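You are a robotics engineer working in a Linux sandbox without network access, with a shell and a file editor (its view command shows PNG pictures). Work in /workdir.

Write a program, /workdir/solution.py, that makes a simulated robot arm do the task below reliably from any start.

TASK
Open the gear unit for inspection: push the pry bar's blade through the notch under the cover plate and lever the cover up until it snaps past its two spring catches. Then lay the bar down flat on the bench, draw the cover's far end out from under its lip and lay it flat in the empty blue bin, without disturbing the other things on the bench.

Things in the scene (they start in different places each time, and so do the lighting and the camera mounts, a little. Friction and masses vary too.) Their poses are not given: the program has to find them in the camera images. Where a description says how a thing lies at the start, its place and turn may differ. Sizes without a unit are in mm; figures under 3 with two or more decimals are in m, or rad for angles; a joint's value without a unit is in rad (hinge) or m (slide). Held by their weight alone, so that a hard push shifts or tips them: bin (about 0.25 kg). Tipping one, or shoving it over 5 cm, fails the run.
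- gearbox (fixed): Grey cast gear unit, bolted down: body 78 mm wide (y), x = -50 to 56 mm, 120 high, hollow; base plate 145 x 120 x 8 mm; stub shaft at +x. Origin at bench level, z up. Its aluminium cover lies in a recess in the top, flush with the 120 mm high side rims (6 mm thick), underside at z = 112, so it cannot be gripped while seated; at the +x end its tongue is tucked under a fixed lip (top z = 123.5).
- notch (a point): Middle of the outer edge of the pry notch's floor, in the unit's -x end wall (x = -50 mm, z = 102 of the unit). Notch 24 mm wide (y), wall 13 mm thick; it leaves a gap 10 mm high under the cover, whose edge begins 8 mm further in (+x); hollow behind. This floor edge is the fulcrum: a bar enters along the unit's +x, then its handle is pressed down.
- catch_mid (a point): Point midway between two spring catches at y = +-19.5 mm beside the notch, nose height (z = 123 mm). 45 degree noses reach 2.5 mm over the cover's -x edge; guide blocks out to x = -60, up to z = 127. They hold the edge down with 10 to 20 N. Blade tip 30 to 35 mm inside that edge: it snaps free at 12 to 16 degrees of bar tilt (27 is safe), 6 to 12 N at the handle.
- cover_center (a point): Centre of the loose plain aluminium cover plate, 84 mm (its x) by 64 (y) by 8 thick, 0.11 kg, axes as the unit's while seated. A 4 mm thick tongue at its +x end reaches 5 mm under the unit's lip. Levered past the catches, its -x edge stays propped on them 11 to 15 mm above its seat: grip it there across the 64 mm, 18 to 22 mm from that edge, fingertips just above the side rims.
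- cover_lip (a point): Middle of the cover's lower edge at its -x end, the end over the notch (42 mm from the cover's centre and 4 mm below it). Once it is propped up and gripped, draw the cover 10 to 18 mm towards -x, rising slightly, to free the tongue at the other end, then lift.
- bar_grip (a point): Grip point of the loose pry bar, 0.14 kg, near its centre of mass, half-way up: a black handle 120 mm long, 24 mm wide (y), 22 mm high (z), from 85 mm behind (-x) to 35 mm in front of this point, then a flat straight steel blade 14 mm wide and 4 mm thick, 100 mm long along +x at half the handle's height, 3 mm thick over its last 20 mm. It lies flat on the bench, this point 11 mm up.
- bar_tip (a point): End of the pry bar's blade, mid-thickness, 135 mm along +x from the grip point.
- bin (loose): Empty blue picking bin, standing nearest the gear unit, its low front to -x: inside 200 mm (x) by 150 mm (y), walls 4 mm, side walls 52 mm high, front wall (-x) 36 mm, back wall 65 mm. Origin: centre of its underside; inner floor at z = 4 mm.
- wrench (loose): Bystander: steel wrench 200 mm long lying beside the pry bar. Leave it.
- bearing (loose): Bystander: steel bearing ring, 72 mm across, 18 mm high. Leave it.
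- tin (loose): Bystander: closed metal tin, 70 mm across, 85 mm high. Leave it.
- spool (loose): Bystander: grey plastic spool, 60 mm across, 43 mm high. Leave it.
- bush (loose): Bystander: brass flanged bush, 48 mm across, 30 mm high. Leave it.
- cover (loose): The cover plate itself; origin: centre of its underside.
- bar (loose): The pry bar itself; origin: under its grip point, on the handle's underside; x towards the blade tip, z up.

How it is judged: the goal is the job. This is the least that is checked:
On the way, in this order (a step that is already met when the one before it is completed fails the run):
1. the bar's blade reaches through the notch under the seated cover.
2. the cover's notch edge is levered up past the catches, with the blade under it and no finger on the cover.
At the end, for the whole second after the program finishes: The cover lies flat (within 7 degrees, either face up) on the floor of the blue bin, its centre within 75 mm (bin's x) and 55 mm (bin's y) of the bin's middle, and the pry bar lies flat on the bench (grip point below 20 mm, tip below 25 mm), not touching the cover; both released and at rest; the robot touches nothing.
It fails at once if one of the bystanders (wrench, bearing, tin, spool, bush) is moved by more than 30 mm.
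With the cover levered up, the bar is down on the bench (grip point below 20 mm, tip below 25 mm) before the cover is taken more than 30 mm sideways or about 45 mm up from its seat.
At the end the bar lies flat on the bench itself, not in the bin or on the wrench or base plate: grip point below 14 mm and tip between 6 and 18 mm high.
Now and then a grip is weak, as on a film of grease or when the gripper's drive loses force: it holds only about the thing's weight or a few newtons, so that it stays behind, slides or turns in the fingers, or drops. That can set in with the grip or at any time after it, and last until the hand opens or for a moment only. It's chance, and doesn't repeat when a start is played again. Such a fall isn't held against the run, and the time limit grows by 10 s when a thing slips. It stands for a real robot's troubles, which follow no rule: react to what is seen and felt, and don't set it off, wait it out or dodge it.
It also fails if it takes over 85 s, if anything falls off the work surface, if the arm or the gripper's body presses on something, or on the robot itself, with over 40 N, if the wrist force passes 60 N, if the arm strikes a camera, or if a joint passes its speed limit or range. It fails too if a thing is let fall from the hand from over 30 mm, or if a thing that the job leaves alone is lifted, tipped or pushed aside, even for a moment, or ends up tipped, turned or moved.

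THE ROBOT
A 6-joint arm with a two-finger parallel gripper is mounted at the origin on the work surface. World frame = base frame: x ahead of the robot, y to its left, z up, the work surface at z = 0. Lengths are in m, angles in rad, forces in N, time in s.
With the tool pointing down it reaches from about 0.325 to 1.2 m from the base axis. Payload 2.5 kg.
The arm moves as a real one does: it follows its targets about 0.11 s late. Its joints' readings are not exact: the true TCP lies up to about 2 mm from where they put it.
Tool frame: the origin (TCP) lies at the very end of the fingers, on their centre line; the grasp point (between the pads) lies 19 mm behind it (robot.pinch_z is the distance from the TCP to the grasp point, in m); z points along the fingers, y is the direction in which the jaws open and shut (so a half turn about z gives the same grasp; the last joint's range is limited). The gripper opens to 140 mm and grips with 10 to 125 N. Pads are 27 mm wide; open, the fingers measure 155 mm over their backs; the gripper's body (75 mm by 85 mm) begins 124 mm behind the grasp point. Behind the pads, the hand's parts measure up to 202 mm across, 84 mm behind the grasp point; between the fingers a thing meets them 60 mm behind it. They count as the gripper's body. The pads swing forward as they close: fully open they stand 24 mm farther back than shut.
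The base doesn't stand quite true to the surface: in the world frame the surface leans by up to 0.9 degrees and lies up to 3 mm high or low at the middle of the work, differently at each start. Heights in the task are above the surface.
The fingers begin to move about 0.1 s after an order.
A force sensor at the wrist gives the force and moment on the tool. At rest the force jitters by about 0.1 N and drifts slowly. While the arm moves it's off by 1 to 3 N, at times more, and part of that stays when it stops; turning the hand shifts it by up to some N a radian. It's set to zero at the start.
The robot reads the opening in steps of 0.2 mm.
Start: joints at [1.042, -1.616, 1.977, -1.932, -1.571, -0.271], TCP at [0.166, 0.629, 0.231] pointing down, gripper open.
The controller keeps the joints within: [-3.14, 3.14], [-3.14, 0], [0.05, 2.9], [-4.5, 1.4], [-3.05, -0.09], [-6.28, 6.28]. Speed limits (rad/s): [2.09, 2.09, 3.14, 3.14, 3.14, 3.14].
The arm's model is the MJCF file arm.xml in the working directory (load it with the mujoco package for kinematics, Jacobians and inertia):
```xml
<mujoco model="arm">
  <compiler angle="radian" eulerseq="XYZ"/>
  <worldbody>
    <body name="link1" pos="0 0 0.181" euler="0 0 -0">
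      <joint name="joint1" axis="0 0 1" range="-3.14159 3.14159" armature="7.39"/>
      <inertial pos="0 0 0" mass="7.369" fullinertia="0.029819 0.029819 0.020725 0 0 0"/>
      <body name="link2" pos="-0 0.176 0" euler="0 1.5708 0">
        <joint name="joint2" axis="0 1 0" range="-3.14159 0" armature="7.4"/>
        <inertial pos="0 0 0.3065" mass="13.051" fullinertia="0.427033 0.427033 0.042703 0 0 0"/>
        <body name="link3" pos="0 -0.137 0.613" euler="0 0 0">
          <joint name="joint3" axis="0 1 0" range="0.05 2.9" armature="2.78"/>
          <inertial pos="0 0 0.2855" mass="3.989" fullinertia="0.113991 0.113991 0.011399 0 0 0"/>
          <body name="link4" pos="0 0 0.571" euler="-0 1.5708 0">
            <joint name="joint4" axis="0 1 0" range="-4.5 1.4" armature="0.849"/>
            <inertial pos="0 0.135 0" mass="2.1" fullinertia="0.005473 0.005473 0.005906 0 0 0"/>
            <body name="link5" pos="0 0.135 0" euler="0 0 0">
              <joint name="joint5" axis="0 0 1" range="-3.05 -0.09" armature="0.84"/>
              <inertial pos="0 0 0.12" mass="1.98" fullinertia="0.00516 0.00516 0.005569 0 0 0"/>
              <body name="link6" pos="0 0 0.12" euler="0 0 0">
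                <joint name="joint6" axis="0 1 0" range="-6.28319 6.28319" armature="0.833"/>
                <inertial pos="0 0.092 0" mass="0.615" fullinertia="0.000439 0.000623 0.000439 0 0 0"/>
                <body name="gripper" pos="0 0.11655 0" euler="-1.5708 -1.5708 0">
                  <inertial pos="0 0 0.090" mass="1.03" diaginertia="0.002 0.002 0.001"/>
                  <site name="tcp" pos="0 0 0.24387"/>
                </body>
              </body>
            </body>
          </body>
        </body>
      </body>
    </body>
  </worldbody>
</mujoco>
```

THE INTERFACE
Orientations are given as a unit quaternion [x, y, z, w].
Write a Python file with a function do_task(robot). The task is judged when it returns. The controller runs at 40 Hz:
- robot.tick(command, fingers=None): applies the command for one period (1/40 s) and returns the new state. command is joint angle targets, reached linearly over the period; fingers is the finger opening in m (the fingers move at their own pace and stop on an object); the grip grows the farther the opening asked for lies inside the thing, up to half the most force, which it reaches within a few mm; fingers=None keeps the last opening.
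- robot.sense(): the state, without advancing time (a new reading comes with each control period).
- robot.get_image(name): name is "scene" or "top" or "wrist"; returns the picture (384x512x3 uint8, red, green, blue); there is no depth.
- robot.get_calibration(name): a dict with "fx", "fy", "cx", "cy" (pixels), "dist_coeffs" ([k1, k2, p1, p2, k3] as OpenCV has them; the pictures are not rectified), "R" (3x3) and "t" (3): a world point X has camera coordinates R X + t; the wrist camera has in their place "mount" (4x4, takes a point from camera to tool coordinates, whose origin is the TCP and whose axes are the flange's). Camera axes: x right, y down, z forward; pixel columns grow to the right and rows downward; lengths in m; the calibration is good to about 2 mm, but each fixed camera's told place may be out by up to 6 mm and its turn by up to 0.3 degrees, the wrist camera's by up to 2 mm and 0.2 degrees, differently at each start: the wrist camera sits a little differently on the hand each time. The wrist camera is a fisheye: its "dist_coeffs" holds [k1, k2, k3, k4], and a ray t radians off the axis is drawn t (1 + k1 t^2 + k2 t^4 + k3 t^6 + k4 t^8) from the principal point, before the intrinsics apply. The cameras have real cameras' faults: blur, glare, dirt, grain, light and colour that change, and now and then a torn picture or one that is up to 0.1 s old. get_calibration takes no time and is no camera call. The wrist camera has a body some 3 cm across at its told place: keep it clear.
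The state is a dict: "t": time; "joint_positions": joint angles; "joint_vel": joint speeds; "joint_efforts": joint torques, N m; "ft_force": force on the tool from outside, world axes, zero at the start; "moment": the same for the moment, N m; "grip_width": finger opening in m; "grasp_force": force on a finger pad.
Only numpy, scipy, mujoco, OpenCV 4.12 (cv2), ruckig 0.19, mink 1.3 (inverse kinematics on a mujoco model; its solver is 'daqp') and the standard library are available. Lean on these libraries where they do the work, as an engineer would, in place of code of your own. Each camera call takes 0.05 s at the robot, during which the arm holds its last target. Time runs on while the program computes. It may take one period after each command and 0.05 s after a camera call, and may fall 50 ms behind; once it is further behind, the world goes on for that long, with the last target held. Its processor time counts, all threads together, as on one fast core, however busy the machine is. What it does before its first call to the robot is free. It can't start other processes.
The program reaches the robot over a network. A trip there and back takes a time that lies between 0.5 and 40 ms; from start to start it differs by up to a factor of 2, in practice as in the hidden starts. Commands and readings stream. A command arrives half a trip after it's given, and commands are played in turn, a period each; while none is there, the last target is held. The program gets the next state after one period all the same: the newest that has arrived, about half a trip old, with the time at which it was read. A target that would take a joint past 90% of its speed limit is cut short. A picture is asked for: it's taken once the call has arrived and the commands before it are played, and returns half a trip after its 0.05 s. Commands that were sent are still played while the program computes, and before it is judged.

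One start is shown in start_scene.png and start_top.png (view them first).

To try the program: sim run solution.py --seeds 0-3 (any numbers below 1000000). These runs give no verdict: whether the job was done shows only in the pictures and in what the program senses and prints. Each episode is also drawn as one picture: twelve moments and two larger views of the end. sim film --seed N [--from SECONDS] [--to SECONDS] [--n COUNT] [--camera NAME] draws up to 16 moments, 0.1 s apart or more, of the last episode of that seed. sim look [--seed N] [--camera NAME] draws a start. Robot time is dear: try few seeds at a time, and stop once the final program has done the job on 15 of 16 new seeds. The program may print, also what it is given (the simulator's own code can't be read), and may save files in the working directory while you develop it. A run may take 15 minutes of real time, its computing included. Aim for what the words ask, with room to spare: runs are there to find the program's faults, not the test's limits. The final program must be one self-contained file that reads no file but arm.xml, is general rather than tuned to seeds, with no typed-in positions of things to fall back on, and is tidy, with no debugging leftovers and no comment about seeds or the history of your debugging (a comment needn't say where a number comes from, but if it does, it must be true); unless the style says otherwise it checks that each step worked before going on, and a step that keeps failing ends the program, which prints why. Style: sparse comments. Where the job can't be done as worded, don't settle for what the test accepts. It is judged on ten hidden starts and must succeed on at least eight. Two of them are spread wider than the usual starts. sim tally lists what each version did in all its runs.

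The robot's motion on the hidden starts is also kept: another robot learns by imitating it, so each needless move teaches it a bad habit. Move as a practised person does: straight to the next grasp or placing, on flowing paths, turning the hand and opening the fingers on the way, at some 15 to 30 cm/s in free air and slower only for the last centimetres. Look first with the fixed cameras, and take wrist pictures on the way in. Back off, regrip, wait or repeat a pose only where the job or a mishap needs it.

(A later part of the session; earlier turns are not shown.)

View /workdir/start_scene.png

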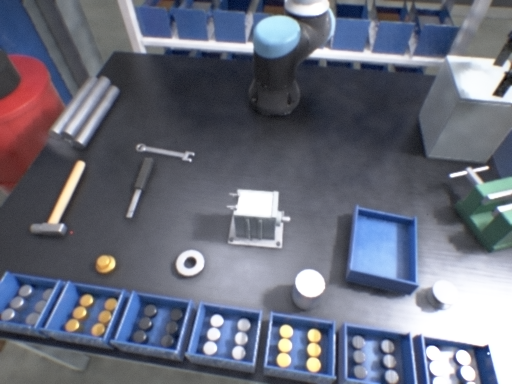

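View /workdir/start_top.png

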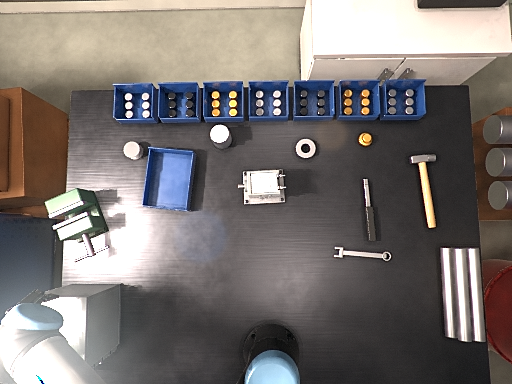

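View /tmp/a.png

```text
seed 0: ran (33.18 s, 0.18 s of it while the program computed)
  peaks (forces smoothed over 0.04 s; joint_speed as a share of its limit): {'wrist_N': 26.49, 'joint_speed': 0.56}
  printed:
    key 899e
    bar0 5.36 [ 495.  -294.4    0.   -54.     0.     0. ]
    bar 5.36 [ 490.8 -294.8    4.6  -53.2   -0.1    0. ]
        blade 0.73 butt 0.00 handle 0.53 neck 0.75 tip 0.72
    bench True ZERR -4.8
    held 10.6 [-0.5 -0.  -6.4 -0.  -0.  -0. ]
    held 13.02 [ 0.8 -1.2 -6.4 -0.3 -0.   0. ]
        blade 0.48 butt 0.00 handle 0.78 neck 0.74 tip 0.00
    U0 13.02 [456.4  88.8   2.1  69.2   0.    0. ]
    U 13.02 [455.9  86.3   2.1  69.3  -0.3   0.4]
        base 0.79 catch 0.25 end 0.76 foot 0.77 lip 0.00 rim 0.42 seam 0.25 shaft 0.00
    touch True 14.49 [-47.3  -0.1 108.4  -0.   -0.   -0. ]
    lever 15.5917
    out 18.4167
    down 20.29 [ 342.5 -212.9    3.4   69.3   -4.     0. ]
    U 22.57 [455.3  86.    4.6  69.    0.1   0.6]
        base 0.85 catch 0.00 end 0.69 foot 0.71 lip 0.22 rim 0.73 seam 0.15 shaft 0.31
    rim True ZERR -1.8
    draw 26.2833
    bin 30.5 [464.1 427.4  14.6  69.   -4.    0. ]
seed 0 drawn, picture: /workdir/pics/film_27_0.png
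1 run
18.82 [398.1 -64.7  99.9  69.6  -4.3] err [-20.3   0.   -2. ] F [ 2.6  1.  -1.4] M [-0.25  0.74 -0.01] w 20.1 g 62
18.87 [395.7 -71.1  99.1  69.6  -4.3] err [-21.    0.1  -2.1] F [ 1.5  0.9 -2.3] M [-0.24  0.51 -0.02] w 20.1 g 62
18.92 [393.1 -77.8  98.4  69.6  -4.3] err [-21.2   0.1  -2.1] F [ 1.  -0.6 -1.4] M [0.12 0.43 0.01] w 20.1 g 62
18.97 [390.6 -84.7  97.6  69.5  -4.3] err [-21.2   0.1  -2.1] F [ 0.6  0.3 -2.3] M [-0.1   0.31 -0.01] w 20.1 g 62
19.02 [387.9 -91.7  96.8  69.5  -4.3] err [-20.4   0.1  -2.4] F [-0.7 -0.4 -2.4] M [0.08 0.02 0.02] w 20.1 g 62
19.07 [385.3 -98.6  96.   69.5  -4.3] err [-18.3   0.1  -3.4] F [-1.   1.3 -1.9] M [-0.33 -0.01 -0.03] w 20.1 g 62
19.12 [ 382.8 -105.1   95.1   69.5   -4.3] err [-15.1   0.1  -5.6] F [-1.1  0.9 -0.2] M [-0.21  0.05 -0.02] w 20.1 g 62
19.17 [ 380.7 -110.8   93.7   69.5   -4.3] err [-11.5   0.2  -9.3] F [-1.1  0.3 -0.4] M [-0.07  0.07  0.  ] w 20.1 g 62
19.22 [ 379.  -115.5   91.5   69.5   -4.3] err [ -8.3   0.3 -13.9] F [-0.6  0.8  0.8] M [-0.2   0.2  -0.02] w 20.1 g 62
19.27 [ 377.8 -118.9   87.8   69.5   -4.2] err [ -6.5   0.5 -18.4] F [-1.1  1.2 -0.8] M [-0.32  0.05 -0.02] w 20.1 g 62
19.32 [ 376.8 -121.4   82.4   69.5   -4.2] err [ -5.8   0.5 -22.1] F [-1.1  0.1 -0.6] M [-0.04 -0.01 -0.01] w 20.1 g 62
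19.37 [ 376.  -123.5   75.5   69.5   -4.2] err [ -5.6   0.6 -24.4] F [-0.2 -0.1 -1.9] M [0.01 0.14 0.  ] w 20.1 g 62
19.42 [ 375.2 -125.3   67.4   69.5   -4.2] err [ -5.5   0.6 -25. ] F [ 0.3  0.1 -1.6] M [-0.04  0.24  0.  ] w 20.1 g 62
19.47 [ 374.4 -127.1   58.7   69.6   -4.1] err [ -5.2   0.5 -23.8] F [-0.5  1.  -1.9] M [-0.25  0.05 -0.02] w 20.1 g 62
19.52 [ 373.5 -128.8   49.9   69.6   -4.1] err [ -4.6   0.4 -20.9] F [-0.3 -0.3 -1.1] M [0.08 0.13 0.  ] w 20.1 g 62
19.57 [ 372.7 -130.4   41.7   69.6   -4.1] err [ -3.7   0.2 -16.5] F [-0.5 -0.5 -2.7] M [0.12 0.08 0.01] w 20.1 g 62
19.62 [ 371.9 -131.7   34.7   69.6   -4. ] err [ -2.7  -0.1 -11.5] F [ 0.4 -0.2 -3.1] M [ 0.04  0.32 -0.  ] w 20.1 g 62
19.67 [ 371.3 -132.6   29.3   69.6   -4. ] err [-1.7 -0.3 -6.8] F [ 0.3  0.4 -3.7] M [-0.09  0.29 -0.01] w 20.1 g 62
19.72 [ 371.  -133.3   25.7   69.6   -4. ] err [-1.  -0.3 -3.4] F [-0.4  0.6 -2.7] M [-0.12  0.1  -0.01] w 20.1 g 62
19.77 [ 370.8 -133.7   23.7   69.6   -4. ] err [-0.6 -0.4 -1.4] F [-0.1 -0.  -2.2] M [0.02 0.17 0.  ] w 20.1 g 62
19.82 [ 370.7 -133.9   22.7   69.6   -4. ] err [-0.3 -0.4 -1.1] F [-0.3  0.2 -1.7] M [-0.05  0.12 -0.  ] w 20.1 g 62
19.87 [ 370.8 -134.1   22.3   69.6   -4. ] err [-0.2 -0.3 -1.5] F [-0.4  0.1 -1.8] M [-0.03  0.08 -0.01] w 20.1 g 62
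19.92 [ 370.8 -134.2   21.9   69.6   -4. ] err [-0.1 -0.2 -2. ] F [-0.1 -0.2 -1.2] M [0.03 0.16 0.  ] w 20.1 g 62
19.97 [ 370.9 -134.3   21.3   69.6   -4. ] err [-0.1 -0.1 -2.3] F [-0.2 -0.1 -1.1] M [ 0.04  0.14 -0.01] w 20.1 g 62
20.02 [ 370.9 -134.3   20.5   69.6   -4. ] err [-0.1 -0.1 -2.4] F [ 0.4  0.2 -1.8] M [-0.04  0.24 -0.  ] w 20.1 g 62
20.07 [ 370.9 -134.3   19.6   69.6   -4. ] err [-0.1 -0.1 -2.4] F [ 0.5 -0.2 -1.9] M [0.06 0.29 0.01] w 20.1 g 62
20.12 [ 370.9 -134.3   18.7   69.6   -4. ] err [-0.1 -0.1 -2.5] F [ 0.3 -0.1 -1.4] M [0.01 0.23 0.  ] w 20.1 g 62
20.17 [ 370.9 -134.3   17.8   69.6   -4. ] err [-0.1 -0.1 -2.5] F [-0.1 -0.2 -1.3] M [ 0.04  0.14 -0.  ] w 20.1 g 62
20.22 [ 370.9 -134.3   16.9   69.6   -4. ] err [-0.1 -0.1 -2.5] F [-0.2  0.3 -1.4] M [-0.08  0.13  0.01] w 20.1 g 62
20.27 [ 370.9 -134.3   16.1   69.6   -4. ] err [-0.1 -0.1 -2.5] F [0.4 0.  1.1] M [0.06 0.28 0.01] w 20.1 g 63
20.32 [ 371.  -134.4   15.3   69.6   -4. ] err [0.  0.1 0.4] F [1.5 0.3 4.7] M [ 0.13  0.52 -0.04] w 20.1 g 63
20.37 [ 371.2 -134.6   14.6   69.6   -3.9] err [0.1 0.3 1.1] F [1.3 0.2 7.4] M [ 0.09  0.51 -0.02] w 20.1 g 63
20.42 [ 371.1 -134.6   14.9   69.6   -3.9] err [0.2 0.3 0.8] F [0.3 0.5 6. ] M [ 0.14  0.73 -0.05] w 20.1 g 63
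20.47 [ 371.1 -134.7   15.4   69.6   -3.9] err [0.3 0.3 0.3] F [-1.1  0.   3.1] M [ 0.11  0.59 -0.03] w 21.2 g 48
20.52 [ 371.1 -134.5   15.6   69.6   -3.9] err [0.1 0.2 0.1] F [ 0.  -0.1  0.2] M [0.03 0.16 0.01] w 32.2 g 0
20.57 [ 371.  -134.4   15.6   69.6   -4. ] err [0.1 0.1 0. ] F [ 0.1 -0.4  0.1] M [0.09 0.18 0.01] w 44.1 g 0
20.62 [ 371.  -134.4   15.7   69.6   -4. ] err [0.  0.  0.1] F [ 0.3 -0.4 -0.1] M [0.11 0.23 0.  ] w 45.9 g 0
20.67 [ 371.  -134.3   15.7   69.6   -4. ] err [0.  0.  0.9] F [ 0.3 -0.4 -0.1] M [0.11 0.22 0.  ] w 45.9 g 0
20.72 [ 370.9 -134.3   15.7   69.6   -4. ] err [-0.  -0.   2.9] F [ 0.2 -0.4 -0.3] M [0.06 0.2  0.  ] w 45.9 g 0
20.77 [ 370.9 -134.3   16.2   69.6   -4. ] err [-0.  -0.1  6.4] F [ 0.2  0.1 -0.5] M [-0.05  0.19 -0.01] w 45.9 g 0
20.82 [ 370.8 -134.2   17.4   69.6   -4. ] err [-0.1 -0.2 11.2] F [-0.2  0.2 -1. ] M [-0.05  0.11 -0.01] w 45.9 g 0
20.87 [ 370.8 -134.1   20.1   69.6   -4. ] err [-0.1 -0.2 16.9] F [ 0.1 -0.3 -1.3] M [0.07 0.18 0.01] w 45.9 g 0
20.92 [ 370.7 -134.1   24.5   69.6   -4. ] err [-0.1 -0.3 22.8] F [-0.7  0.4 -2.6] M [-0.11 -0.04 -0.01] w 45.9 g 0
20.97 [ 370.7 -134.1   30.9   69.6   -4. ] err [-0.2 -0.3 28.5] F [-0.6 -1.  -2.2] M [ 0.25 -0.01  0.02] w 45.9 g 0
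21.02 [ 370.7 -134.1   39.4   69.6   -4. ] err [-0.1 -0.3 33.2] F [ 0.2  0.4 -1.4] M [-0.09  0.2  -0.02] w 45.9 g 0
21.07 [ 370.8 -134.2   49.8   69.6   -4. ] err [-0.1 -0.2 36.5] F [-0.3 -1.2 -0.7] M [0.29 0.07 0.02] w 45.9 g 0
21.12 [ 370.9 -134.3   61.8   69.6   -4. ] err [ 0.1 -0.  38.1] F [ 1.2 -1.4 -0.8] M [0.36 0.46 0.03] w 45.9 g 0
21.17 [ 371.1 -134.4   74.8   69.6   -4. ] err [ 0.9  0.1 38. ] F [ 0.3 -1.5  0.3] M [0.36 0.24 0.03] w 45.9 g 0
21.22 [ 371.2 -134.5   88.3   69.6   -4. ] err [ 2.9  0.2 36.1] F [-0.6 -2.4  1. ] M [0.58 0.05 0.03] w 46.9 g 0
21.27 [ 371.4 -134.2  101.5   69.6   -3.9] err [ 6.5  0.3 32.7] F [ 0.2 -0.9  1.1] M [0.23 0.31 0.01] w 58.0 g 0
21.32 [ 372.  -133.   113.9   69.6   -3.9] err [11.3  0.3 28.2] F [-0.3  0.8  0.9] M [-0.17  0.24 -0.02] w 70.5 g 0
21.37 [ 373.  -130.6  125.    69.6   -3.9] err [16.8  0.3 23.1] F [-1.3  0.5  1.6] M [-0.11  0.04 -0.01] w 73.8 g 0
21.42 [ 374.7 -126.5  134.4   69.5   -3.8] err [22.7  0.2 17.9] F [-0.   0.4  2.2] M [-0.09  0.36 -0.01] w 74.0 g 0
21.47 [ 377.1 -120.5  142.    69.5   -3.7] err [28.3  0.1 13.1] F [-2.5 -0.4  1.5] M [ 0.11 -0.2  -0.01] w 74.0 g 0
21.52 [ 380.2 -112.6  147.8   69.5   -3.5] err [33.1  0.1  9.3] F [-1.9  0.9  0.7] M [-0.22 -0.13 -0.02] w 74.0 g 0
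21.57 [ 384.  -102.8  152.    69.5   -3.3] err [36.5  0.   6.9] F [0.3 0.4 0.3] M [-0.1   0.38  0.  ] w 74.0 g 0
21.62 [388.3 -91.7 155.   69.5  -3.1] err [38.4 -0.   5.7] F [0.2 0.4 0.4] M [-0.08  0.28  0.  ] w 74.0 g 0
21.67 [393.1 -79.5 157.2  69.5  -2.9] err [39.2 -0.1  5.2] F [ 0.8  0.5 -0.5] M [-0.13  0.34  0.  ] w 74.0 g 0
21.72 [397.9 -66.9 159.2  69.4  -2.7] err [39.6 -0.1  5. ] F [-0.3  0.2  0.5] M [-0.08  0.06  0.  ] w 74.0 g 0
21.77 [402.9 -54.1 161.   69.4  -2.5] err [39.7 -0.2  5. ] F [1.6 0.3 1.4] M [-0.09  0.52 -0.01] w 74.0 g 0
21.82 [408.  -41.2 162.7  69.4  -2.2] err [39.8 -0.2  4.9] F [ 1.4 -1.4  0.1] M [0.35 0.42 0.01] w 74.0 g 0
21.87 [413.  -28.2 164.5  69.4  -2. ] err [39.8 -0.2  4.9] F [ 0.6 -0.5  2.1] M [ 0.13  0.24 -0.01] w 74.0 g 0
21.92 [418.1 -15.3 166.3  69.4  -1.8] err [39.3 -0.2  4.9] F [1.  0.2 2.3] M [-0.07  0.32  0.  ] w 74.0 g 0
21.97 [423.1  -2.4 168.   69.4  -1.5] err [37.9 -0.2  4.7] F [0.7 1.3 0.9] M [-0.32  0.22 -0.02] w 74.0 g 0
22.02 [428.1  10.2 169.7  69.3  -1.3] err [35.  -0.1  4.3] F [ 1.2  0.  -0.4] M [-0.03  0.28  0.01] w 74.0 g 0
22.07 [432.8  22.3 171.4  69.3  -1.1] err [30.6 -0.1  3.7] F [ 0.9 -0.8  1.6] M [ 0.18  0.15 -0.01] w 74.0 g 0
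22.12 [437.1  33.3 172.9  69.3  -0.9] err [25.3 -0.1  3.1] F [ 1.  -1.1  0.1] M [0.24 0.09 0.  ] w 74.0 g 0
22.17 [440.7  42.8 174.1  69.3  -0.7] err [19.5 -0.   2.3] F [ 2.2  0.5 -0.6] M [-0.14  0.35  0.01] w 74.0 g 0
22.22 [443.7  50.5 175.2  69.3  -0.6] err [13.7 -0.   1.6] F [ 1.3 -0.2  0.2] M [0.03 0.11 0.01] w 74.0 g 0
22.27 [445.9  56.2 175.9  69.3  -0.5] err [ 8.5 -0.   1. ] F [1.8 0.  1. ] M [-0.04  0.24 -0.01] w 74.0 g 0
22.32 [447.4  60.1 176.4  69.3  -0.4] err [ 4.5 -0.   0.5] F [ 2.3 -0.2  0.7] M [0.02 0.4  0.01] w 74.0 g 0
22.37 [448.3  62.4 176.7  69.3  -0.4] err [ 2.  -0.   0.2] F [2.  0.5 0.1] M [-0.13  0.37 -0.  ] w 74.0 g 0
22.42 [448.7  63.6 176.8  69.3  -0.3] err [ 0.8 -0.   0.1] F [ 0.8  0.2 -0.1] M [-0.07  0.11 -0.  ] w 74.0 g 0
22.47 [448.9  64.1 176.9  69.3  -0.3] err [ 0.3 -0.  -0. ] F [ 0.5  0.2 -0.1] M [-0.07  0.09  0.  ] w 74.0 g 0
22.62 [449.   64.3 176.9  69.3  -0.3] err [ 0.  -0.  -0.2] F [ 0.1 -0.1  0.1] M [0.   0.05 0.  ] w 74.0 g 0
22.67 [449.   64.3 176.9  69.3  -0.3] err [ 0.   0.  -1.3] F [-0.  -0.   0.1] M [-0.03 -0.   -0.01] w 74.0 g 0
22.72 [449.   64.3 176.8  69.3  -0.3] err [ 0.   0.1 -3.8] F [ 0.1 -0.2  0.3] M [0.01 0.02 0.  ] w 74.0 g 0
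22.77 [449.1  64.3 176.2  69.3  -0.3] err [ 0.1  0.2 -7.4] F [0.1 0.1 1.2] M [-0.04  0.01  0.  ] w 74.0 g 0
22.82 [449.2  64.3 174.6  69.2  -0.3] err [  0.1   0.3 -10.6] F [ 1.  -0.1  0.8] M [0.   0.24 0.01] w 74.0 g 0
22.87 [449.2  64.3 171.7  69.2  -0.3] err [  0.1   0.4 -12.8] F [ 1.6 -0.4  0.6] M [0.08 0.39 0.  ] w 74.0 g 0
22.92 [449.2  64.4 167.7  69.2  -0.3] err [  0.1   0.4 -13.8] F [0.2 0.4 1.5] M [-0.11  0.07  0.  ] w 74.0 g 0
22.97 [449.1  64.5 163.1  69.2  -0.2] err [  0.1   0.3 -14.1] F [-0.5  1.2 -0.1] M [-0.31 -0.1  -0.01] w 74.0 g 0
23.02 [449.   64.6 158.2  69.2  -0.2] err [  0.2   0.3 -14.2] F [0.6 1.4 0.2] M [-0.35  0.16 -0.01] w 74.0 g 0
23.07 [448.9  64.7 153.2  69.2  -0.2] err [  0.2   0.3 -14.3] F [-0.1  0.9  1.6] M [-0.25 -0.02 -0.01] w 74.0 g 0
23.12 [448.9  64.7 148.2  69.1  -0.1] err [  0.2   0.2 -14.3] F [0.6 0.8 0.3] M [-0.21  0.16  0.  ] w 74.0 g 0
23.17 [448.8  64.8 143.2  69.1  -0.1] err [  0.2   0.2 -13.9] F [0.5 1.2 0. ] M [-0.31  0.11 -0.01] w 74.0 g 0
23.22 [448.8  64.9 138.2  69.1  -0. ] err [  0.1   0.2 -12.3] F [0.2 0.2 0.5] M [-0.06  0.04 -0.  ] w 74.0 g 0
23.27 [448.7  65.  133.4  69.1  -0. ] err [ 0.1  0.1 -9.3] F [-0.3  0.5 -0.2] M [-0.15 -0.08  0.  ] w 74.0 g 0
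23.32 [448.6  65.1 129.3  69.1   0. ] err [ 0.1 -0.  -5.7] F [ 0.4 -0.1 -0.8] M [-0.01  0.08 -0.01] w 74.0 g 0
23.37 [448.5  65.1 126.4  69.1   0. ] err [ 0.1 -0.2 -2.7] F [ 0.8 -0.  -0.3] M [-0.02  0.19 -0.  ] w 74.0 g 0
23.42 [448.4  65.2 124.7  69.1   0.1] err [ 0.  -0.2 -1.1] F [ 0.5  0.1 -0.4] M [-0.05  0.11 -0.01] w 74.0 g 0
23.47 [448.4  65.2 124.   69.1   0.1] err [ 0.  -0.2 -0.4] F [-0.1  0.  -0.1] M [-0.02 -0.03  0.  ] w 74.0 g 0
23.52 [448.5  65.2 123.7  69.    0.1] err [ 0.  -0.1 -0.1] F [0.6 0.3 0.1] M [-0.1   0.14  0.  ] w 74.0 g 0
23.57 [448.6  65.1 123.7  69.    0.1] err [ 0.  -0.1 -0. ] F [ 0.3 -0.2  0.2] M [ 0.05  0.07 -0.01] w 74.0 g 0
23.62 [448.6  65.1 123.6  69.    0.1] err [ 0.  -0.  -0.1] F [ 0.2 -0.   0.1] M [-0.02  0.05 -0.  ] w 74.0 g 0
23.67 [448.6  65.1 123.6  69.    0.1] err [ 0.  -0.  -0.3] F [0.1 0.1 0.1] M [-0.05  0.   -0.  ] w 74.0 g 0
23.72 [448.6  65.1 123.6  69.    0.1] err [-0.   0.  -0.4] F [0.2 0.1 0.3] M [-0.05  0.03  0.  ] w 74.0 g 0
23.77 [448.6  65.1 123.5  69.    0.1] err [-0.   0.  -0.5] F [0.2 0.1 0.3] M [-0.03  0.05 -0.  ] w 74.0 g 0
23.82 [448.6  65.1 123.3  69.    0.1] err [-0.   0.  -0.6] F [ 0.1 -0.3  0. ] M [0.03 0.03 0.01] w 74.0 g 0
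23.87 [448.6  65.1 123.1  69.    0.1] err [-0.   0.  -0.6] F [0.2 0.1 0.1] M [-0.06  0.03  0.  ] w 74.0 g 0
23.92 [448.6  65.1 122.9  69.    0.1] err [-0.   0.  -0.6] F [ 0.  -0.2 -0.1] M [ 0.02 -0.01 -0.  ] w 74.0 g 0
23.97 [448.6  65.1 122.7  69.    0.1] err [-0.   0.  -0.6] F [ 0.2 -0.  -0.2] M [-0.02  0.04 -0.  ] w 74.0 g 0
24.02 [448.6  65.1 122.5  69.    0.1] err [-0.   0.  -0.6] F [ 0.3  0.2 -0.3] M [-0.07  0.07  0.01] w 74.0 g 0
24.07 [448.6  65.1 122.3  69.    0.1] err [ 0.   0.  -0.6] F [ 0.3  0.1 -0.4] M [-0.07  0.07 -0.01] w 74.0 g 0
24.12 [448.6  65.1 122.1  69.    0.1] err [-0.   0.  -0.6] F [ 0.4 -0.2 -0.1] M [0.01 0.1  0.  ] w 74.0 g 0
24.17 [448.6  65.1 121.9  69.    0.1] err [-0.   0.  -0.6] F [ 0.2 -0.1 -0. ] M [-0.01  0.04  0.  ] w 74.0 g 0
24.22 [448.6  65.1 121.7  69.    0.1] err [-0.   0.  -0.6] F [ 0.4 -0.4  0.2] M [ 0.07  0.07 -0.  ] w 74.0 g 0
24.27 [448.6  65.1 121.5  69.    0.1] err [-0.   0.  -0.6] F [ 0.3 -0.4  0.1] M [ 0.05  0.05 -0.01] w 74.0 g 0
24.32 [448.6  65.1 121.3  69.    0.1] err [-0.   0.  -0.6] F [ 0.  -0.2  0.1] M [0.01 0.01 0.  ] w 74.0 g 0
24.37 [448.6  65.1 121.1  69.    0.1] err [-0.   0.  -0.6] F [ 0.1 -0.2  0.2] M [ 0.02  0.03 -0.01] w 74.0 g 0
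24.42 [448.6  65.1 120.9  69.    0.1] err [-0.   0.  -0.6] F [-0.1 -0.3  0.4] M [ 0.03 -0.02 -0.  ] w 74.0 g 0
24.47 [448.6  65.1 120.7  69.    0.1] err [-0.   0.  -0.6] F [-0.2 -0.1  0.3] M [-0.01 -0.07  0.  ] w 74.0 g 0
24.52 [448.6  65.1 120.5  69.    0.1] err [-0.   0.  -0.6] F [-0.2  0.1  0.4] M [-0.03 -0.04  0.01] w 74.0 g 0
24.57 [448.6  65.1 120.3  69.    0.1] err [-0.   0.  -0.6] F [ 0.4 -0.   0.4] M [-0.01  0.08  0.02] w 74.0 g 0
24.62 [448.6  65.1 120.1  69.    0.1] err [ 0.   0.  -0.6] F [0.6 0.  0.3] M [-0.03  0.11 -0.  ] w 74.0 g 0
24.67 [448.6  65.1 119.9  69.    0.1] err [-0.   0.  -0.6] F [0.3 0.4 0.3] M [-0.13  0.08  0.  ] w 74.0 g 0
24.72 [448.6  65.1 119.7  69.    0.1] err [-0.   0.  -0.6] F [0.  0.6 0.2] M [-0.16 -0.   -0.  ] w 74.0 g 0
24.77 [448.6  65.1 119.5  69.    0.1] err [-0.   0.  -0.6] F [0.1 0.5 0.1] M [-0.14  0.01 -0.01] w 74.0 g 0
24.82 [448.6  65.1 119.3  69.    0.1] err [-0.   0.  -0.6] F [0.2 0.5 0. ] M [-0.15  0.03 -0.  ] w 74.0 g 0
24.87 [448.6  65.1 119.1  69.    0.1] err [-0.   0.  -0.6] F [0.2 0.3 0.1] M [-0.09  0.04  0.  ] w 74.0 g 0
24.92 [448.6  65.1 118.9  69.    0.1] err [-0.   0.  -0.6] F [0.2 0.3 0.1] M [-0.1   0.06  0.  ] w 74.0 g 0
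24.97 [448.6  65.1 118.7  69.    0.1] err [-0.   0.  -0.6] F [0.3 0.4 0.3] M [-0.11  0.05  0.  ] w 74.0 g 0
25.02 [448.6  65.1 118.5  69.    0.1] err [-0.   0.  -0.6] F [0.1 0.1 0.1] M [-0.05  0.02  0.01] w 74.0 g 0
25.07 [448.6  65.1 118.3  69.    0.1] err [-0.   0.  -0.6] F [ 0.3 -0.   0. ] M [-0.02  0.06 -0.01] w 74.0 g 0
25.12 [448.6  65.1 118.1  69.    0.1] err [-0.   0.  -0.6] F [-0.   0.1 -0. ] M [-0.04 -0.02  0.  ] w 74.0 g 0
25.17 [448.6  65.1 117.9  69.    0.1] err [-0.   0.  -0.6] F [ 0.2  0.  -0.1] M [-0.03  0.02 -0.02] w 74.0 g 0
25.22 [448.6  65.1 117.7  69.    0.1] err [-0.   0.  -0.6] F [ 0.1 -0.1  0.2] M [0.   0.   0.01] w 74.0 g 0
25.27 [448.6  65.1 117.5  69.    0.1] err [-0.   0.  -0.6] F [-0.3  0.5  2.2] M [-0.03 -0.05 -0.  ] w 74.0 g 1
25.32 [448.7  65.1 117.5  69.    0.1] err [-0.   0.1  1.1] F [-0.5  2.6  5.6] M [ 0.01  0.03 -0.01] w 74.0 g 3
25.37 [448.7  65.1 117.5  69.    0.1] err [-0.   0.1  1.5] F [-0.2  2.2  2.5] M [0.06 0.04 0.01] w 74.0 g 1
25.42 [448.6  65.1 118.   69.    0.1] err [ 0.  -0.   2.6] F [ 0.5 -0.   0. ] M [-0.02  0.12  0.01] w 74.0 g 0
25.47 [448.6  65.1 118.6  69.    0.1] err [ 0.  -0.   3.8] F [ 0.4 -0.2 -0.2] M [ 0.02  0.09 -0.  ] w 74.0 g 0
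25.52 [448.5  65.1 119.6  69.    0.1] err [ 0.  -0.1  4. ] F [-0.2 -0.3 -0.6] M [ 0.05 -0.06  0.  ] w 74.0 g 0
25.57 [448.5  65.1 121.   69.    0.1] err [ 0.  -0.1  2.9] F [-0.1 -0.4 -0.5] M [ 0.08 -0.03 -0.01] w 74.0 g 0
25.62 [448.6  65.1 122.4  69.    0.1] err [ 0.  -0.   1.5] F [ 0.  -0.4  0.2] M [ 0.09 -0.01 -0.01] w 74.0 g 0
25.67 [448.7  65.1 123.3  69.    0.1] err [-0.   0.1  0.6] F [0.1 0.2 0.5] M [-0.07  0.01 -0.  ] w 74.0 g 0
25.72 [448.7  65.1 123.7  69.    0.1] err [-0.   0.1  0.2] F [0.3 0.4 0.4] M [-0.12  0.06  0.  ] w 74.0 g 0
25.77 [448.7  65.1 123.9  69.    0.1] err [-0.   0.1  0. ] F [ 0.2 -0.1  0.5] M [-0.    0.05  0.  ] w 68.1 g 0
25.82 [449.   65.  124.2  69.    0.1] err [-0.   0.4 -0.3] F [-1.9  5.9 11.7] M [0.85 0.17 0.05] w 59.9 g 63
25.87 [448.9  65.  124.3  69.    0.1] err [-0.   0.3 -0.4] F [-1.1  3.7  9.3] M [ 0.5   0.13 -0.  ] w 59.9 g 63
25.92 [448.9  65.  124.3  69.    0.1] err [-0.   0.3 -0.4] F [-1.   3.6  9. ] M [0.47 0.16 0.01] w 59.9 g 63
25.97 [448.9  65.  124.3  69.    0.1] err [-0.   0.3 -0.4] F [-1.1  3.6  9.1] M [ 0.46  0.13 -0.  ] w 59.9 g 63
26.02 [448.9  65.  124.3  69.    0.1] err [-0.   0.3 -0.4] F [-1.   3.4  9. ] M [ 0.49  0.15 -0.  ] w 59.9 g 63
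26.07 [448.9  65.  124.3  69.    0.1] err [-0.   0.3 -0.4] F [-1.1  3.4  9.1] M [0.49 0.13 0.  ] w 59.9 g 63
26.12 [448.9  65.  124.3  69.    0.1] err [-0.   0.3 -0.4] F [-1.1  3.5  9. ] M [0.46 0.14 0.  ] w 59.9 g 63
26.17 [448.9  65.  124.3  69.    0.1] err [-0.   0.3 -0.4] F [-1.   3.6  9.1] M [ 0.46  0.12 -0.  ] w 59.9 g 63
26.31 [448.9  65.  124.3  69.    0.1] err [-0.   0.3 -0.4] F [-1.1  3.3  8.8] M [0.52 0.12 0.  ] w 59.9 g 63
26.36 [448.9  65.  124.3  69.    0.1] err [-0.5  0.3 -0.3] F [-1.   3.4  9. ] M [ 0.49  0.12 -0.  ] w 59.9 g 63
26.41 [448.9  65.  124.3  69.    0.1] err [-1.8  0.3  0.1] F [-0.3  3.1  8.4] M [ 0.45  0.04 -0.01] w 59.9 g 63
26.46 [448.8  64.8 124.4  69.    0. ] err [-3.5  0.3  0.6] F [4.8 1.9 6.1] M [ 0.24 -0.45 -0.04] w 59.9 g 63
26.51 [448.6  64.4 124.6  69.1   0. ] err [-5.   0.2  0.9] F [10.6  1.8  6.6] M [ 0.22 -0.91 -0.  ] w 59.9 g 63
26.56 [448.3  63.4 125.1  69.1  -0. ] err [-5.8  0.3  1. ] F [13.1  2.5  7.7] M [ 0.32 -1.13  0.04] w 59.9 g 63
26.61 [447.8  61.9 125.6  69.1  -0. ] err [-6.2  0.3  1. ] F [14.9  3.5  9.9] M [ 0.31 -1.39  0.07] w 59.9 g 63
26.66 [447.2  60.4 126.2  69.1  -0.1] err [-6.5  0.4  0.9] F [17.9  4.5 11.5] M [ 0.34 -1.39  0.12] w 59.9 g 63
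26.71 [446.7  58.7 126.8  69.1  -0.1] err [-6.4  0.4  0.9] F [19.   4.7 11.8] M [ 0.48 -1.79  0.14] w 59.9 g 63
26.76 [446.1  57.  127.5  69.1  -0.1] err [-5.4  0.5  1.3] F [20.2  5.  13.6] M [ 0.67 -2.22  0.2 ] w 59.9 g 64
26.81 [445.6  55.5 128.1  69.1  -0.1] err [-3.9  0.5  2.7] F [21.6  5.7 14.8] M [ 0.61 -2.28  0.24] w 59.9 g 64
26.86 [445.1  54.3 129.   69.1  -0.1] err [-2.7  0.5  5.8] F [20.8  5.6 14.1] M [ 0.41 -2.2   0.22] w 59.9 g 64
26.91 [444.6  53.  130.4  69.1  -0. ] err [-1.2  0.4 10. ] F [2.2 2.  3.6] M [0.16 0.08 0.11] w 59.9 g 63
26.96 [443.8  52.4 132.5  69.1   0.1] err [-0.3 -0.2 14.5] F [-0.5  0.4 -2.5] M [-0.07 -0.03  0.  ] w 59.9 g 63
27.01 [443.5  52.2 136.3  69.    0.1] err [-0.1 -0.5 17.6] F [-0.9  0.3 -2.2] M [-0.08 -0.17  0.01] w 59.9 g 63
27.06 [443.5  52.1 141.8  69.    0.1] err [ 0.  -0.5 18.9] F [-0.  -0.4 -1.9] M [0.08 0.03 0.01] w 59.9 g 63
27.11 [443.7  52.1 148.1  69.    0.1] err [ 0.  -0.4 18.3] F [ 1.3 -1.1 -2.2] M [0.22 0.35 0.  ] w 59.9 g 63
27.16 [443.8  52.  154.7  69.    0.1] err [ 0.  -0.3 15.9] F [-0.9  0.  -0.9] M [-0.03 -0.2  -0.  ] w 59.9 g 63
27.21 [444.   51.9 161.   69.    0.1] err [ 0.  -0.1 11.9] F [-0.5  0.6 -0.6] M [-0.17 -0.09 -0.  ] w 59.9 g 63
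27.26 [444.2  51.9 166.2  69.    0.1] err [-0.   0.1  7.5] F [ 0.5 -0.7 -1. ] M [0.13 0.13 0.  ] w 59.9 g 63
27.31 [444.3  51.9 170.   69.    0.1] err [-0.   0.2  3.9] F [ 0.4 -0.5 -1.5] M [ 0.08  0.13 -0.  ] w 59.9 g 63
27.36 [444.3  51.9 172.2  69.    0.1] err [-0.   0.2  1.7] F [ 0.1  0.3 -0.9] M [-0.1   0.07  0.  ] w 59.9 g 63
27.41 [444.3  51.9 173.3  69.    0.1] err [-0.   0.1  0.7] F [ 0.2 -0.1 -0.8] M [ 0.    0.05 -0.01] w 59.9 g 63
27.46 [444.2  51.9 173.6  69.    0.1] err [-0.   0.1  0.3] F [ 0.3  0.  -1. ] M [-0.03  0.08 -0.  ] w 59.9 g 63
27.60 [444.1  51.9 173.8  69.    0.1] err [ 0.1 -0.1  0.1] F [ 0.3  0.  -1.1] M [-0.03  0.08 -0.02] w 59.9 g 63
27.65 [444.   51.9 173.8  69.    0.1] err [0.8 0.2 0.1] F [ 0.3  0.  -1.2] M [-0.03  0.09 -0.  ] w 59.9 g 63
27.70 [444.   52.1 173.8  69.1   0.1] err [ 2.7  0.7 -0. ] F [ 0.  -0.  -1.3] M [-0.02  0.06 -0.  ] w 59.9 g 63
27.75 [444.1  52.5 173.8  69.    0.1] err [ 6.   1.8 -0.2] F [-0.5 -0.  -1. ] M [-0.04 -0.01  0.  ] w 59.9 g 63
27.80 [444.2  53.8 173.7  69.    0.1] err [10.6  3.3 -0.5] F [-0.4 -0.2 -1.1] M [-0.    0.1  -0.01] w 59.9 g 63
27.85 [444.3  56.5 173.6  69.    0. ] err [15.9  5.1 -0.7] F [-1.6  0.4 -0.9] M [-0.17 -0.16 -0.  ] w 59.9 g 63
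27.90 [444.6  60.9 173.3  69.   -0. ] err [21.4  6.9 -1. ] F [-1.8 -1.7 -1.6] M [ 0.33 -0.21 -0.01] w 59.9 g 63
27.95 [445.   67.4 173.   69.   -0.1] err [26.8  8.7 -1.3] F [-2.4 -0.6 -1. ] M [ 0.05 -0.29 -0.  ] w 59.9 g 63
28.00 [445.5  75.9 172.6  69.   -0.2] err [31.4 10.3 -1.6] F [-0.8 -1.  -1. ] M [ 0.14  0.03 -0.  ] w 59.9 g 63
28.05 [446.1  86.4 172.1  69.   -0.3] err [34.7 11.4 -1.8] F [-0.8 -0.5 -0.1] M [0.04 0.01 0.  ] w 59.9 g 63
28.10 [446.8  98.4 171.4  69.   -0.4] err [36.6 12.  -1.9] F [-0.5 -1.2 -0.9] M [ 0.24  0.03 -0.  ] w 59.9 g 63
28.15 [447.5 111.4 170.8  69.   -0.6] err [37.4 12.3 -2. ] F [ 0.6 -1.3 -3.4] M [0.26 0.25 0.01] w 59.9 g 63
28.20 [448.3 125.  170.1  69.   -0.7] err [37.8 12.5 -2. ] F [-0.2  1.1 -1.7] M [-0.29  0.02 -0.  ] w 59.9 g 63
28.25 [449.  138.8 169.4  69.   -0.9] err [37.9 12.5 -2. ] F [-0.9  0.7 -2.1] M [-0.2  -0.15  0.  ] w 59.9 g 63
28.30 [449.7 152.7 168.7  69.   -1. ] err [38.  12.5 -2. ] F [ 0.6  1.1 -0.8] M [-0.28  0.22 -0.02] w 59.9 g 63
28.35 [450.5 166.6 168.   69.   -1.2] err [38.  12.5 -2. ] F [ 0.9  0.8 -1.8] M [-0.23  0.28  0.  ] w 59.9 g 63
28.40 [451.2 180.6 167.2  69.   -1.3] err [38.  12.5 -2. ] F [-0.7  0.7  0.1] M [-0.16 -0.09 -0.01] w 59.9 g 63
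28.45 [452.  194.5 166.5  69.   -1.5] err [38.  12.5 -2. ] F [-1.3  1.3 -1.3] M [-0.34 -0.22 -0.03] w 59.9 g 63
28.50 [452.7 208.5 165.8  69.1  -1.6] err [38.  12.5 -2. ] F [-1.5  1.5 -1.3] M [-0.37 -0.26 -0.01] w 59.9 g 63
28.55 [453.4 222.4 165.1  69.1  -1.8] err [38.1 12.5 -2. ] F [-1.   0.6 -2.3] M [-0.14 -0.12 -0.  ] w 59.9 g 63
28.60 [454.2 236.4 164.4  69.1  -1.9] err [38.1 12.5 -2. ] F [-0.4 -0.6 -3.2] M [ 0.12 -0.01 -0.  ] w 59.9 g 63
28.65 [454.9 250.4 163.7  69.1  -2.1] err [38.1 12.5 -2. ] F [ 0.5 -0.7 -0.8] M [0.17 0.23 0.01] w 59.9 g 63
28.70 [455.7 264.3 163.   69.1  -2.2] err [38.1 12.5 -2. ] F [ 0.2 -0.5  0.6] M [ 0.12  0.17 -0.  ] w 59.9 g 63
28.75 [456.4 278.3 162.3  69.1  -2.4] err [38.1 12.5 -2. ] F [-1.4  1.2 -0.1] M [-0.31 -0.19 -0.02] w 59.9 g 63
28.80 [457.1 292.2 161.5  69.1  -2.5] err [38.1 12.5 -2. ] F [-0.9 -0.4 -0.3] M [ 0.09 -0.07  0.  ] w 59.9 g 63
28.85 [457.9 306.2 160.8  69.1  -2.7] err [38.1 12.5 -2. ] F [-1.6 -0.3 -1.4] M [ 0.07 -0.25  0.01] w 59.9 g 63
28.90 [458.6 320.1 160.1  69.1  -2.8] err [38.1 12.5 -2. ] F [-0.4 -0.1 -1.2] M [0.02 0.07 0.  ] w 59.9 g 63
28.95 [459.4 334.1 159.4  69.1  -3. ] err [38.  12.5 -2. ] F [ 1.5  0.6 -0.8] M [-0.13  0.54  0.01] w 59.9 g 63
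29.00 [460.1 348.1 158.7  69.1  -3.1] err [37.2 12.2 -2.4] F [ 0.5 -1.7  0.8] M [0.4  0.31 0.03] w 59.9 g 63
29.05 [460.8 361.9 158.   69.1  -3.3] err [35.1 11.6 -3.6] F [ 1.1 -0.4 -0.1] M [0.1  0.42 0.01] w 59.9 g 63
29.10 [461.6 375.4 157.1  69.1  -3.4] err [31.6 10.4 -6.1] F [ 2.2 -1.1 -0.1] M [0.29 0.65 0.02] w 59.9 g 63
29.15 [462.3 388.  155.7  69.1  -3.6] err [ 26.9   9.  -10.2] F [ 0.6 -1.2 -0.3] M [0.35 0.19 0.02] w 59.9 g 63
29.20 [462.9 399.1 153.3  69.1  -3.7] err [ 21.5   7.3 -15.2] F [-0.5 -0.1 -0. ] M [ 0.08 -0.12  0.01] w 59.9 g 63
29.25 [463.5 408.5 149.3  69.1  -3.8] err [ 15.8   5.5 -20.7] F [0.8 0.8 0.1] M [-0.15  0.18 -0.01] w 59.9 g 63
29.30 [463.9 415.9 143.5  69.1  -3.9] err [ 10.4   3.7 -26.3] F [0.3 1.6 1.8] M [-0.3   0.09 -0.01] w 59.9 g 63
29.35 [464.2 421.1 135.7  69.1  -4. ] err [  5.8   2.3 -31.3] F [1.6 0.8 1.8] M [-0.12  0.42 -0.01] w 59.9 g 63
29.40 [464.3 424.5 125.9  69.1  -4. ] err [  2.7   1.2 -35.1] F [0.2 1.4 1.1] M [-0.28  0.12 -0.02] w 59.9 g 63
29.45 [464.4 426.3 114.5  69.1  -4. ] err [  1.    0.7 -37.4] F [0.8 0.3 0.6] M [-0.03  0.31 -0.  ] w 59.9 g 63
29.50 [464.5 427.1 101.8  69.1  -4. ] err [  0.2   0.4 -38. ] F [ 2.   2.  -0.4] M [-0.45  0.66 -0.03] w 59.9 g 63
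29.55 [464.4 427.4  88.5  69.1  -4. ] err [ -0.1   0.3 -36.7] F [ 1.7  0.4 -2.3] M [-0.08  0.57 -0.01] w 59.9 g 63
29.60 [464.3 427.5  75.2  69.1  -4. ] err [ -0.1   0.1 -33.6] F [ 0.8  1.7 -3.3] M [-0.41  0.38 -0.03] w 59.9 g 63
29.65 [464.2 427.5  62.4  69.1  -4. ] err [ -0.   0. -29.] F [ 0.9  0.4 -3.5] M [-0.1   0.39 -0.01] w 59.9 g 63
29.70 [464.  427.4  50.9  69.   -4. ] err [  0.1  -0.1 -23.6] F [ 0.4 -0.8 -4. ] M [0.19 0.29 0.01] w 59.9 g 63
29.75 [463.8 427.3  41.1  69.   -4. ] err [  0.3  -0.2 -17.7] F [ 1.5  1.1 -1.9] M [-0.26  0.58 -0.  ] w 59.9 g 63
29.80 [463.7 427.2  33.3  69.   -3.9] err [  0.4  -0.3 -11.9] F [ 1.1  0.4 -2.8] M [-0.1   0.46 -0.01] w 59.9 g 63
29.85 [463.7 427.2  27.6  69.   -3.9] err [ 0.4 -0.3 -6.9] F [ 1.1 -0.2 -3.4] M [0.04 0.45 0.01] w 59.9 g 63
29.90 [463.7 427.2  24.   69.   -3.9] err [ 0.4 -0.3 -3.3] F [ 0.7 -0.3 -3.6] M [0.08 0.35 0.  ] w 59.9 g 63
29.95 [463.7 427.2  21.8  69.   -3.9] err [ 0.4 -0.3 -1.3] F [ 0.6  0.  -2.3] M [-0.01  0.33  0.01] w 59.9 g 63
30.00 [463.8 427.2  20.9  69.   -4. ] err [ 0.3 -0.3 -0.9] F [ 0.3 -0.  -1.9] M [ 0.01  0.26 -0.  ] w 59.9 g 63
30.05 [463.9 427.3  20.5  69.   -4. ] err [ 0.2 -0.2 -1.2] F [ 0.3 -0.3 -1.1] M [ 0.08  0.27 -0.01] w 59.9 g 63
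30.10 [464.  427.4  20.2  69.   -4. ] err [ 0.1 -0.1 -1.7] F [-0.2 -0.1 -0.5] M [0.02 0.18 0.  ] w 59.9 g 63
30.15 [464.  427.4  19.7  69.   -4. ] err [ 0.1 -0.1 -1.9] F [ 0.1  0.1 -0.6] M [-0.03  0.23 -0.  ] w 59.9 g 63
30.20 [464.  427.4  19.   69.   -4. ] err [ 0.1 -0.1 -2. ] F [ 0.1 -0.1 -1. ] M [ 0.03  0.23 -0.  ] w 59.9 g 63
30.25 [464.  427.4  18.3  69.   -4. ] err [ 0.1 -0.1 -2. ] F [ 0.4  0.1 -1.3] M [-0.03  0.3   0.  ] w 59.9 g 63
30.30 [464.  427.4  17.6  69.   -4. ] err [ 0.1 -0.1 -2. ] F [ 0.3 -0.5 -1.2] M [0.13 0.28 0.  ] w 59.9 g 63
30.35 [464.  427.4  16.8  69.   -4. ] err [ 0.1 -0.1 -2. ] F [ 0.4 -0.4 -1.7] M [0.08 0.3  0.01] w 59.9 g 63
30.40 [464.  427.4  16.1  69.   -4. ] err [ 0.1 -0.1 -2. ] F [ 0.4 -0.5 -1.3] M [0.11 0.3  0.  ] w 59.9 g 63
30.45 [464.  427.4  15.3  69.   -4. ] err [ 0.1 -0.1 -2. ] F [ 0.1 -0.2 -1. ] M [0.06 0.23 0.  ] w 59.9 g 63
30.50 [464.1 427.4  14.6  69.   -4. ] err [ 0.1 -0.1 -2.1] F [ 0.  -0.2  0.9] M [0.15 0.18 0.02] w 59.9 g 63
30.55 [464.2 427.5  13.9  69.   -4. ] err [-0.1  0.1  0.7] F [-0.9 -0.1  2.3] M [ 0.17 -0.07  0.04] w 59.9 g 63
30.60 [464.2 427.5  13.6  69.   -4. ] err [-0.1  0.1  1. ] F [ 0.  -0.5  2.2] M [ 0.15 -0.15 -0.01] w 59.9 g 63
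30.65 [464.1 427.5  14.   69.   -4. ] err [-0.1  0.1  0.6] F [0.3 0.2 1.3] M [0.07 0.04 0.01] w 59.9 g 63
30.70 [464.1 427.5  14.4  69.   -4. ] err [-0.1  0.1  0.2] F [0.3 0.2 0.5] M [-0.05  0.24  0.01] w 65.8 g 0
30.75 [464.1 427.5  14.5  69.   -4. ] err [-0.   0.   0.1] F [0.3 0.4 0.7] M [-0.09  0.24  0.01] w 77.9 g 0
30.80 [464.1 427.4  14.6  69.   -4. ] err [-0.  0.  0.] F [0.2 0.1 0.4] M [-0.03  0.22 -0.02] w 84.8 g 0
30.85 [464.1 427.4  14.6  69.   -4. ] err [-0.   0.   0.4] F [ 0.4 -0.1  0.5] M [0.03 0.27 0.  ] w 85.0 g 0
30.90 [464.1 427.4  14.6  69.   -4. ] err [-0.1  0.   1.7] F [ 0.2 -0.   0.5] M [ 0.01  0.22 -0.  ] w 85.0 g 0
30.95 [464.  427.4  14.8  69.   -4. ] err [-0.3 -0.   4.4] F [0.1 0.2 0.6] M [-0.04  0.19 -0.01] w 85.0 g 0
31.00 [463.9 427.3  15.6  69.   -4. ] err [-0.5 -0.   8.7] F [ 0.3  0.  -0.1] M [-0.02  0.22 -0.02] w 85.0 g 0
31.05 [463.8 427.1  17.4  69.   -4. ] err [-0.8 -0.1 14. ] F [ 0.4  0.  -1.3] M [-0.01  0.22  0.01] w 85.0 g 0
31.10 [463.6 426.8  20.9  69.   -4. ] err [-1.1 -0.2 19.7] F [-0.1 -0.1 -0.6] M [0.03 0.13 0.  ] w 85.0 g 0
31.15 [463.4 426.4  26.3  69.   -4. ] err [-1.4 -0.2 24.9] F [ 0.4  0.2 -1.4] M [-0.06  0.22 -0.01] w 85.0 g 0
31.20 [463.3 426.   33.6  69.   -3.9] err [-1.7 -0.2 28.8] F [ 0.4  0.2 -0.7] M [-0.07  0.24 -0.  ] w 85.0 g 0
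31.25 [463.1 425.4  42.7  69.   -4. ] err [-1.9 -0.2 31.1] F [ 1.3 -0.7 -2. ] M [0.15 0.43 0.  ] w 85.0 g 0
31.30 [463.  424.8  53.1  69.   -4. ] err [-2.1 -0.1 31.7] F [ 1.9  0.3 -1.2] M [-0.06  0.59 -0.01] w 85.0 g 0
31.35 [462.8 424.2  64.1  69.   -4. ] err [-2.1  0.  30.3] F [ 0.1 -0.4  0.2] M [0.09 0.18 0.  ] w 85.0 g 0
31.40 [462.7 423.5  75.2  69.   -4. ] err [-2.   0.1 27.2] F [-0.9  0.5  0.8] M [-0.13 -0.04 -0.01] w 85.0 g 0
31.45 [462.5 422.9  85.6  69.1  -4. ] err [-1.8  0.2 22.5] F [-0.5  1.   1.9] M [-0.24  0.07 -0.02] w 85.0 g 0
31.50 [462.4 422.4  94.8  69.1  -4. ] err [-1.5  0.3 17. ] F [0.2 1.5 1.9] M [-0.36  0.26 -0.03] w 85.0 g 0
31.55 [462.3 421.9 102.3  69.1  -4. ] err [-1.2  0.3 11.4] F [ 0.2 -0.1  2. ] M [0.04 0.24 0.01] w 85.0 g 0
31.60 [462.2 421.6 107.8  69.1  -4. ] err [-0.8  0.3  6.5] F [-0.6  0.   1.6] M [-0.01  0.04  0.01] w 85.0 g 0
31.65 [462.1 421.4 111.3  69.1  -4. ] err [-0.6  0.3  3.1] F [ 0.5 -0.1  1.4] M [0.02 0.3  0.  ] w 85.0 g 0
31.70 [461.9 421.2 113.2  69.1  -4. ] err [-0.4  0.2  1.2] F [ 0.5 -0.1  0.7] M [ 0.02  0.29 -0.01] w 85.0 g 0
31.75 [461.8 421.1 114.   69.1  -4. ] err [-0.2  0.2  0.3] F [0.5 0.2 0.7] M [-0.05  0.29  0.01] w 85.0 g 0
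```

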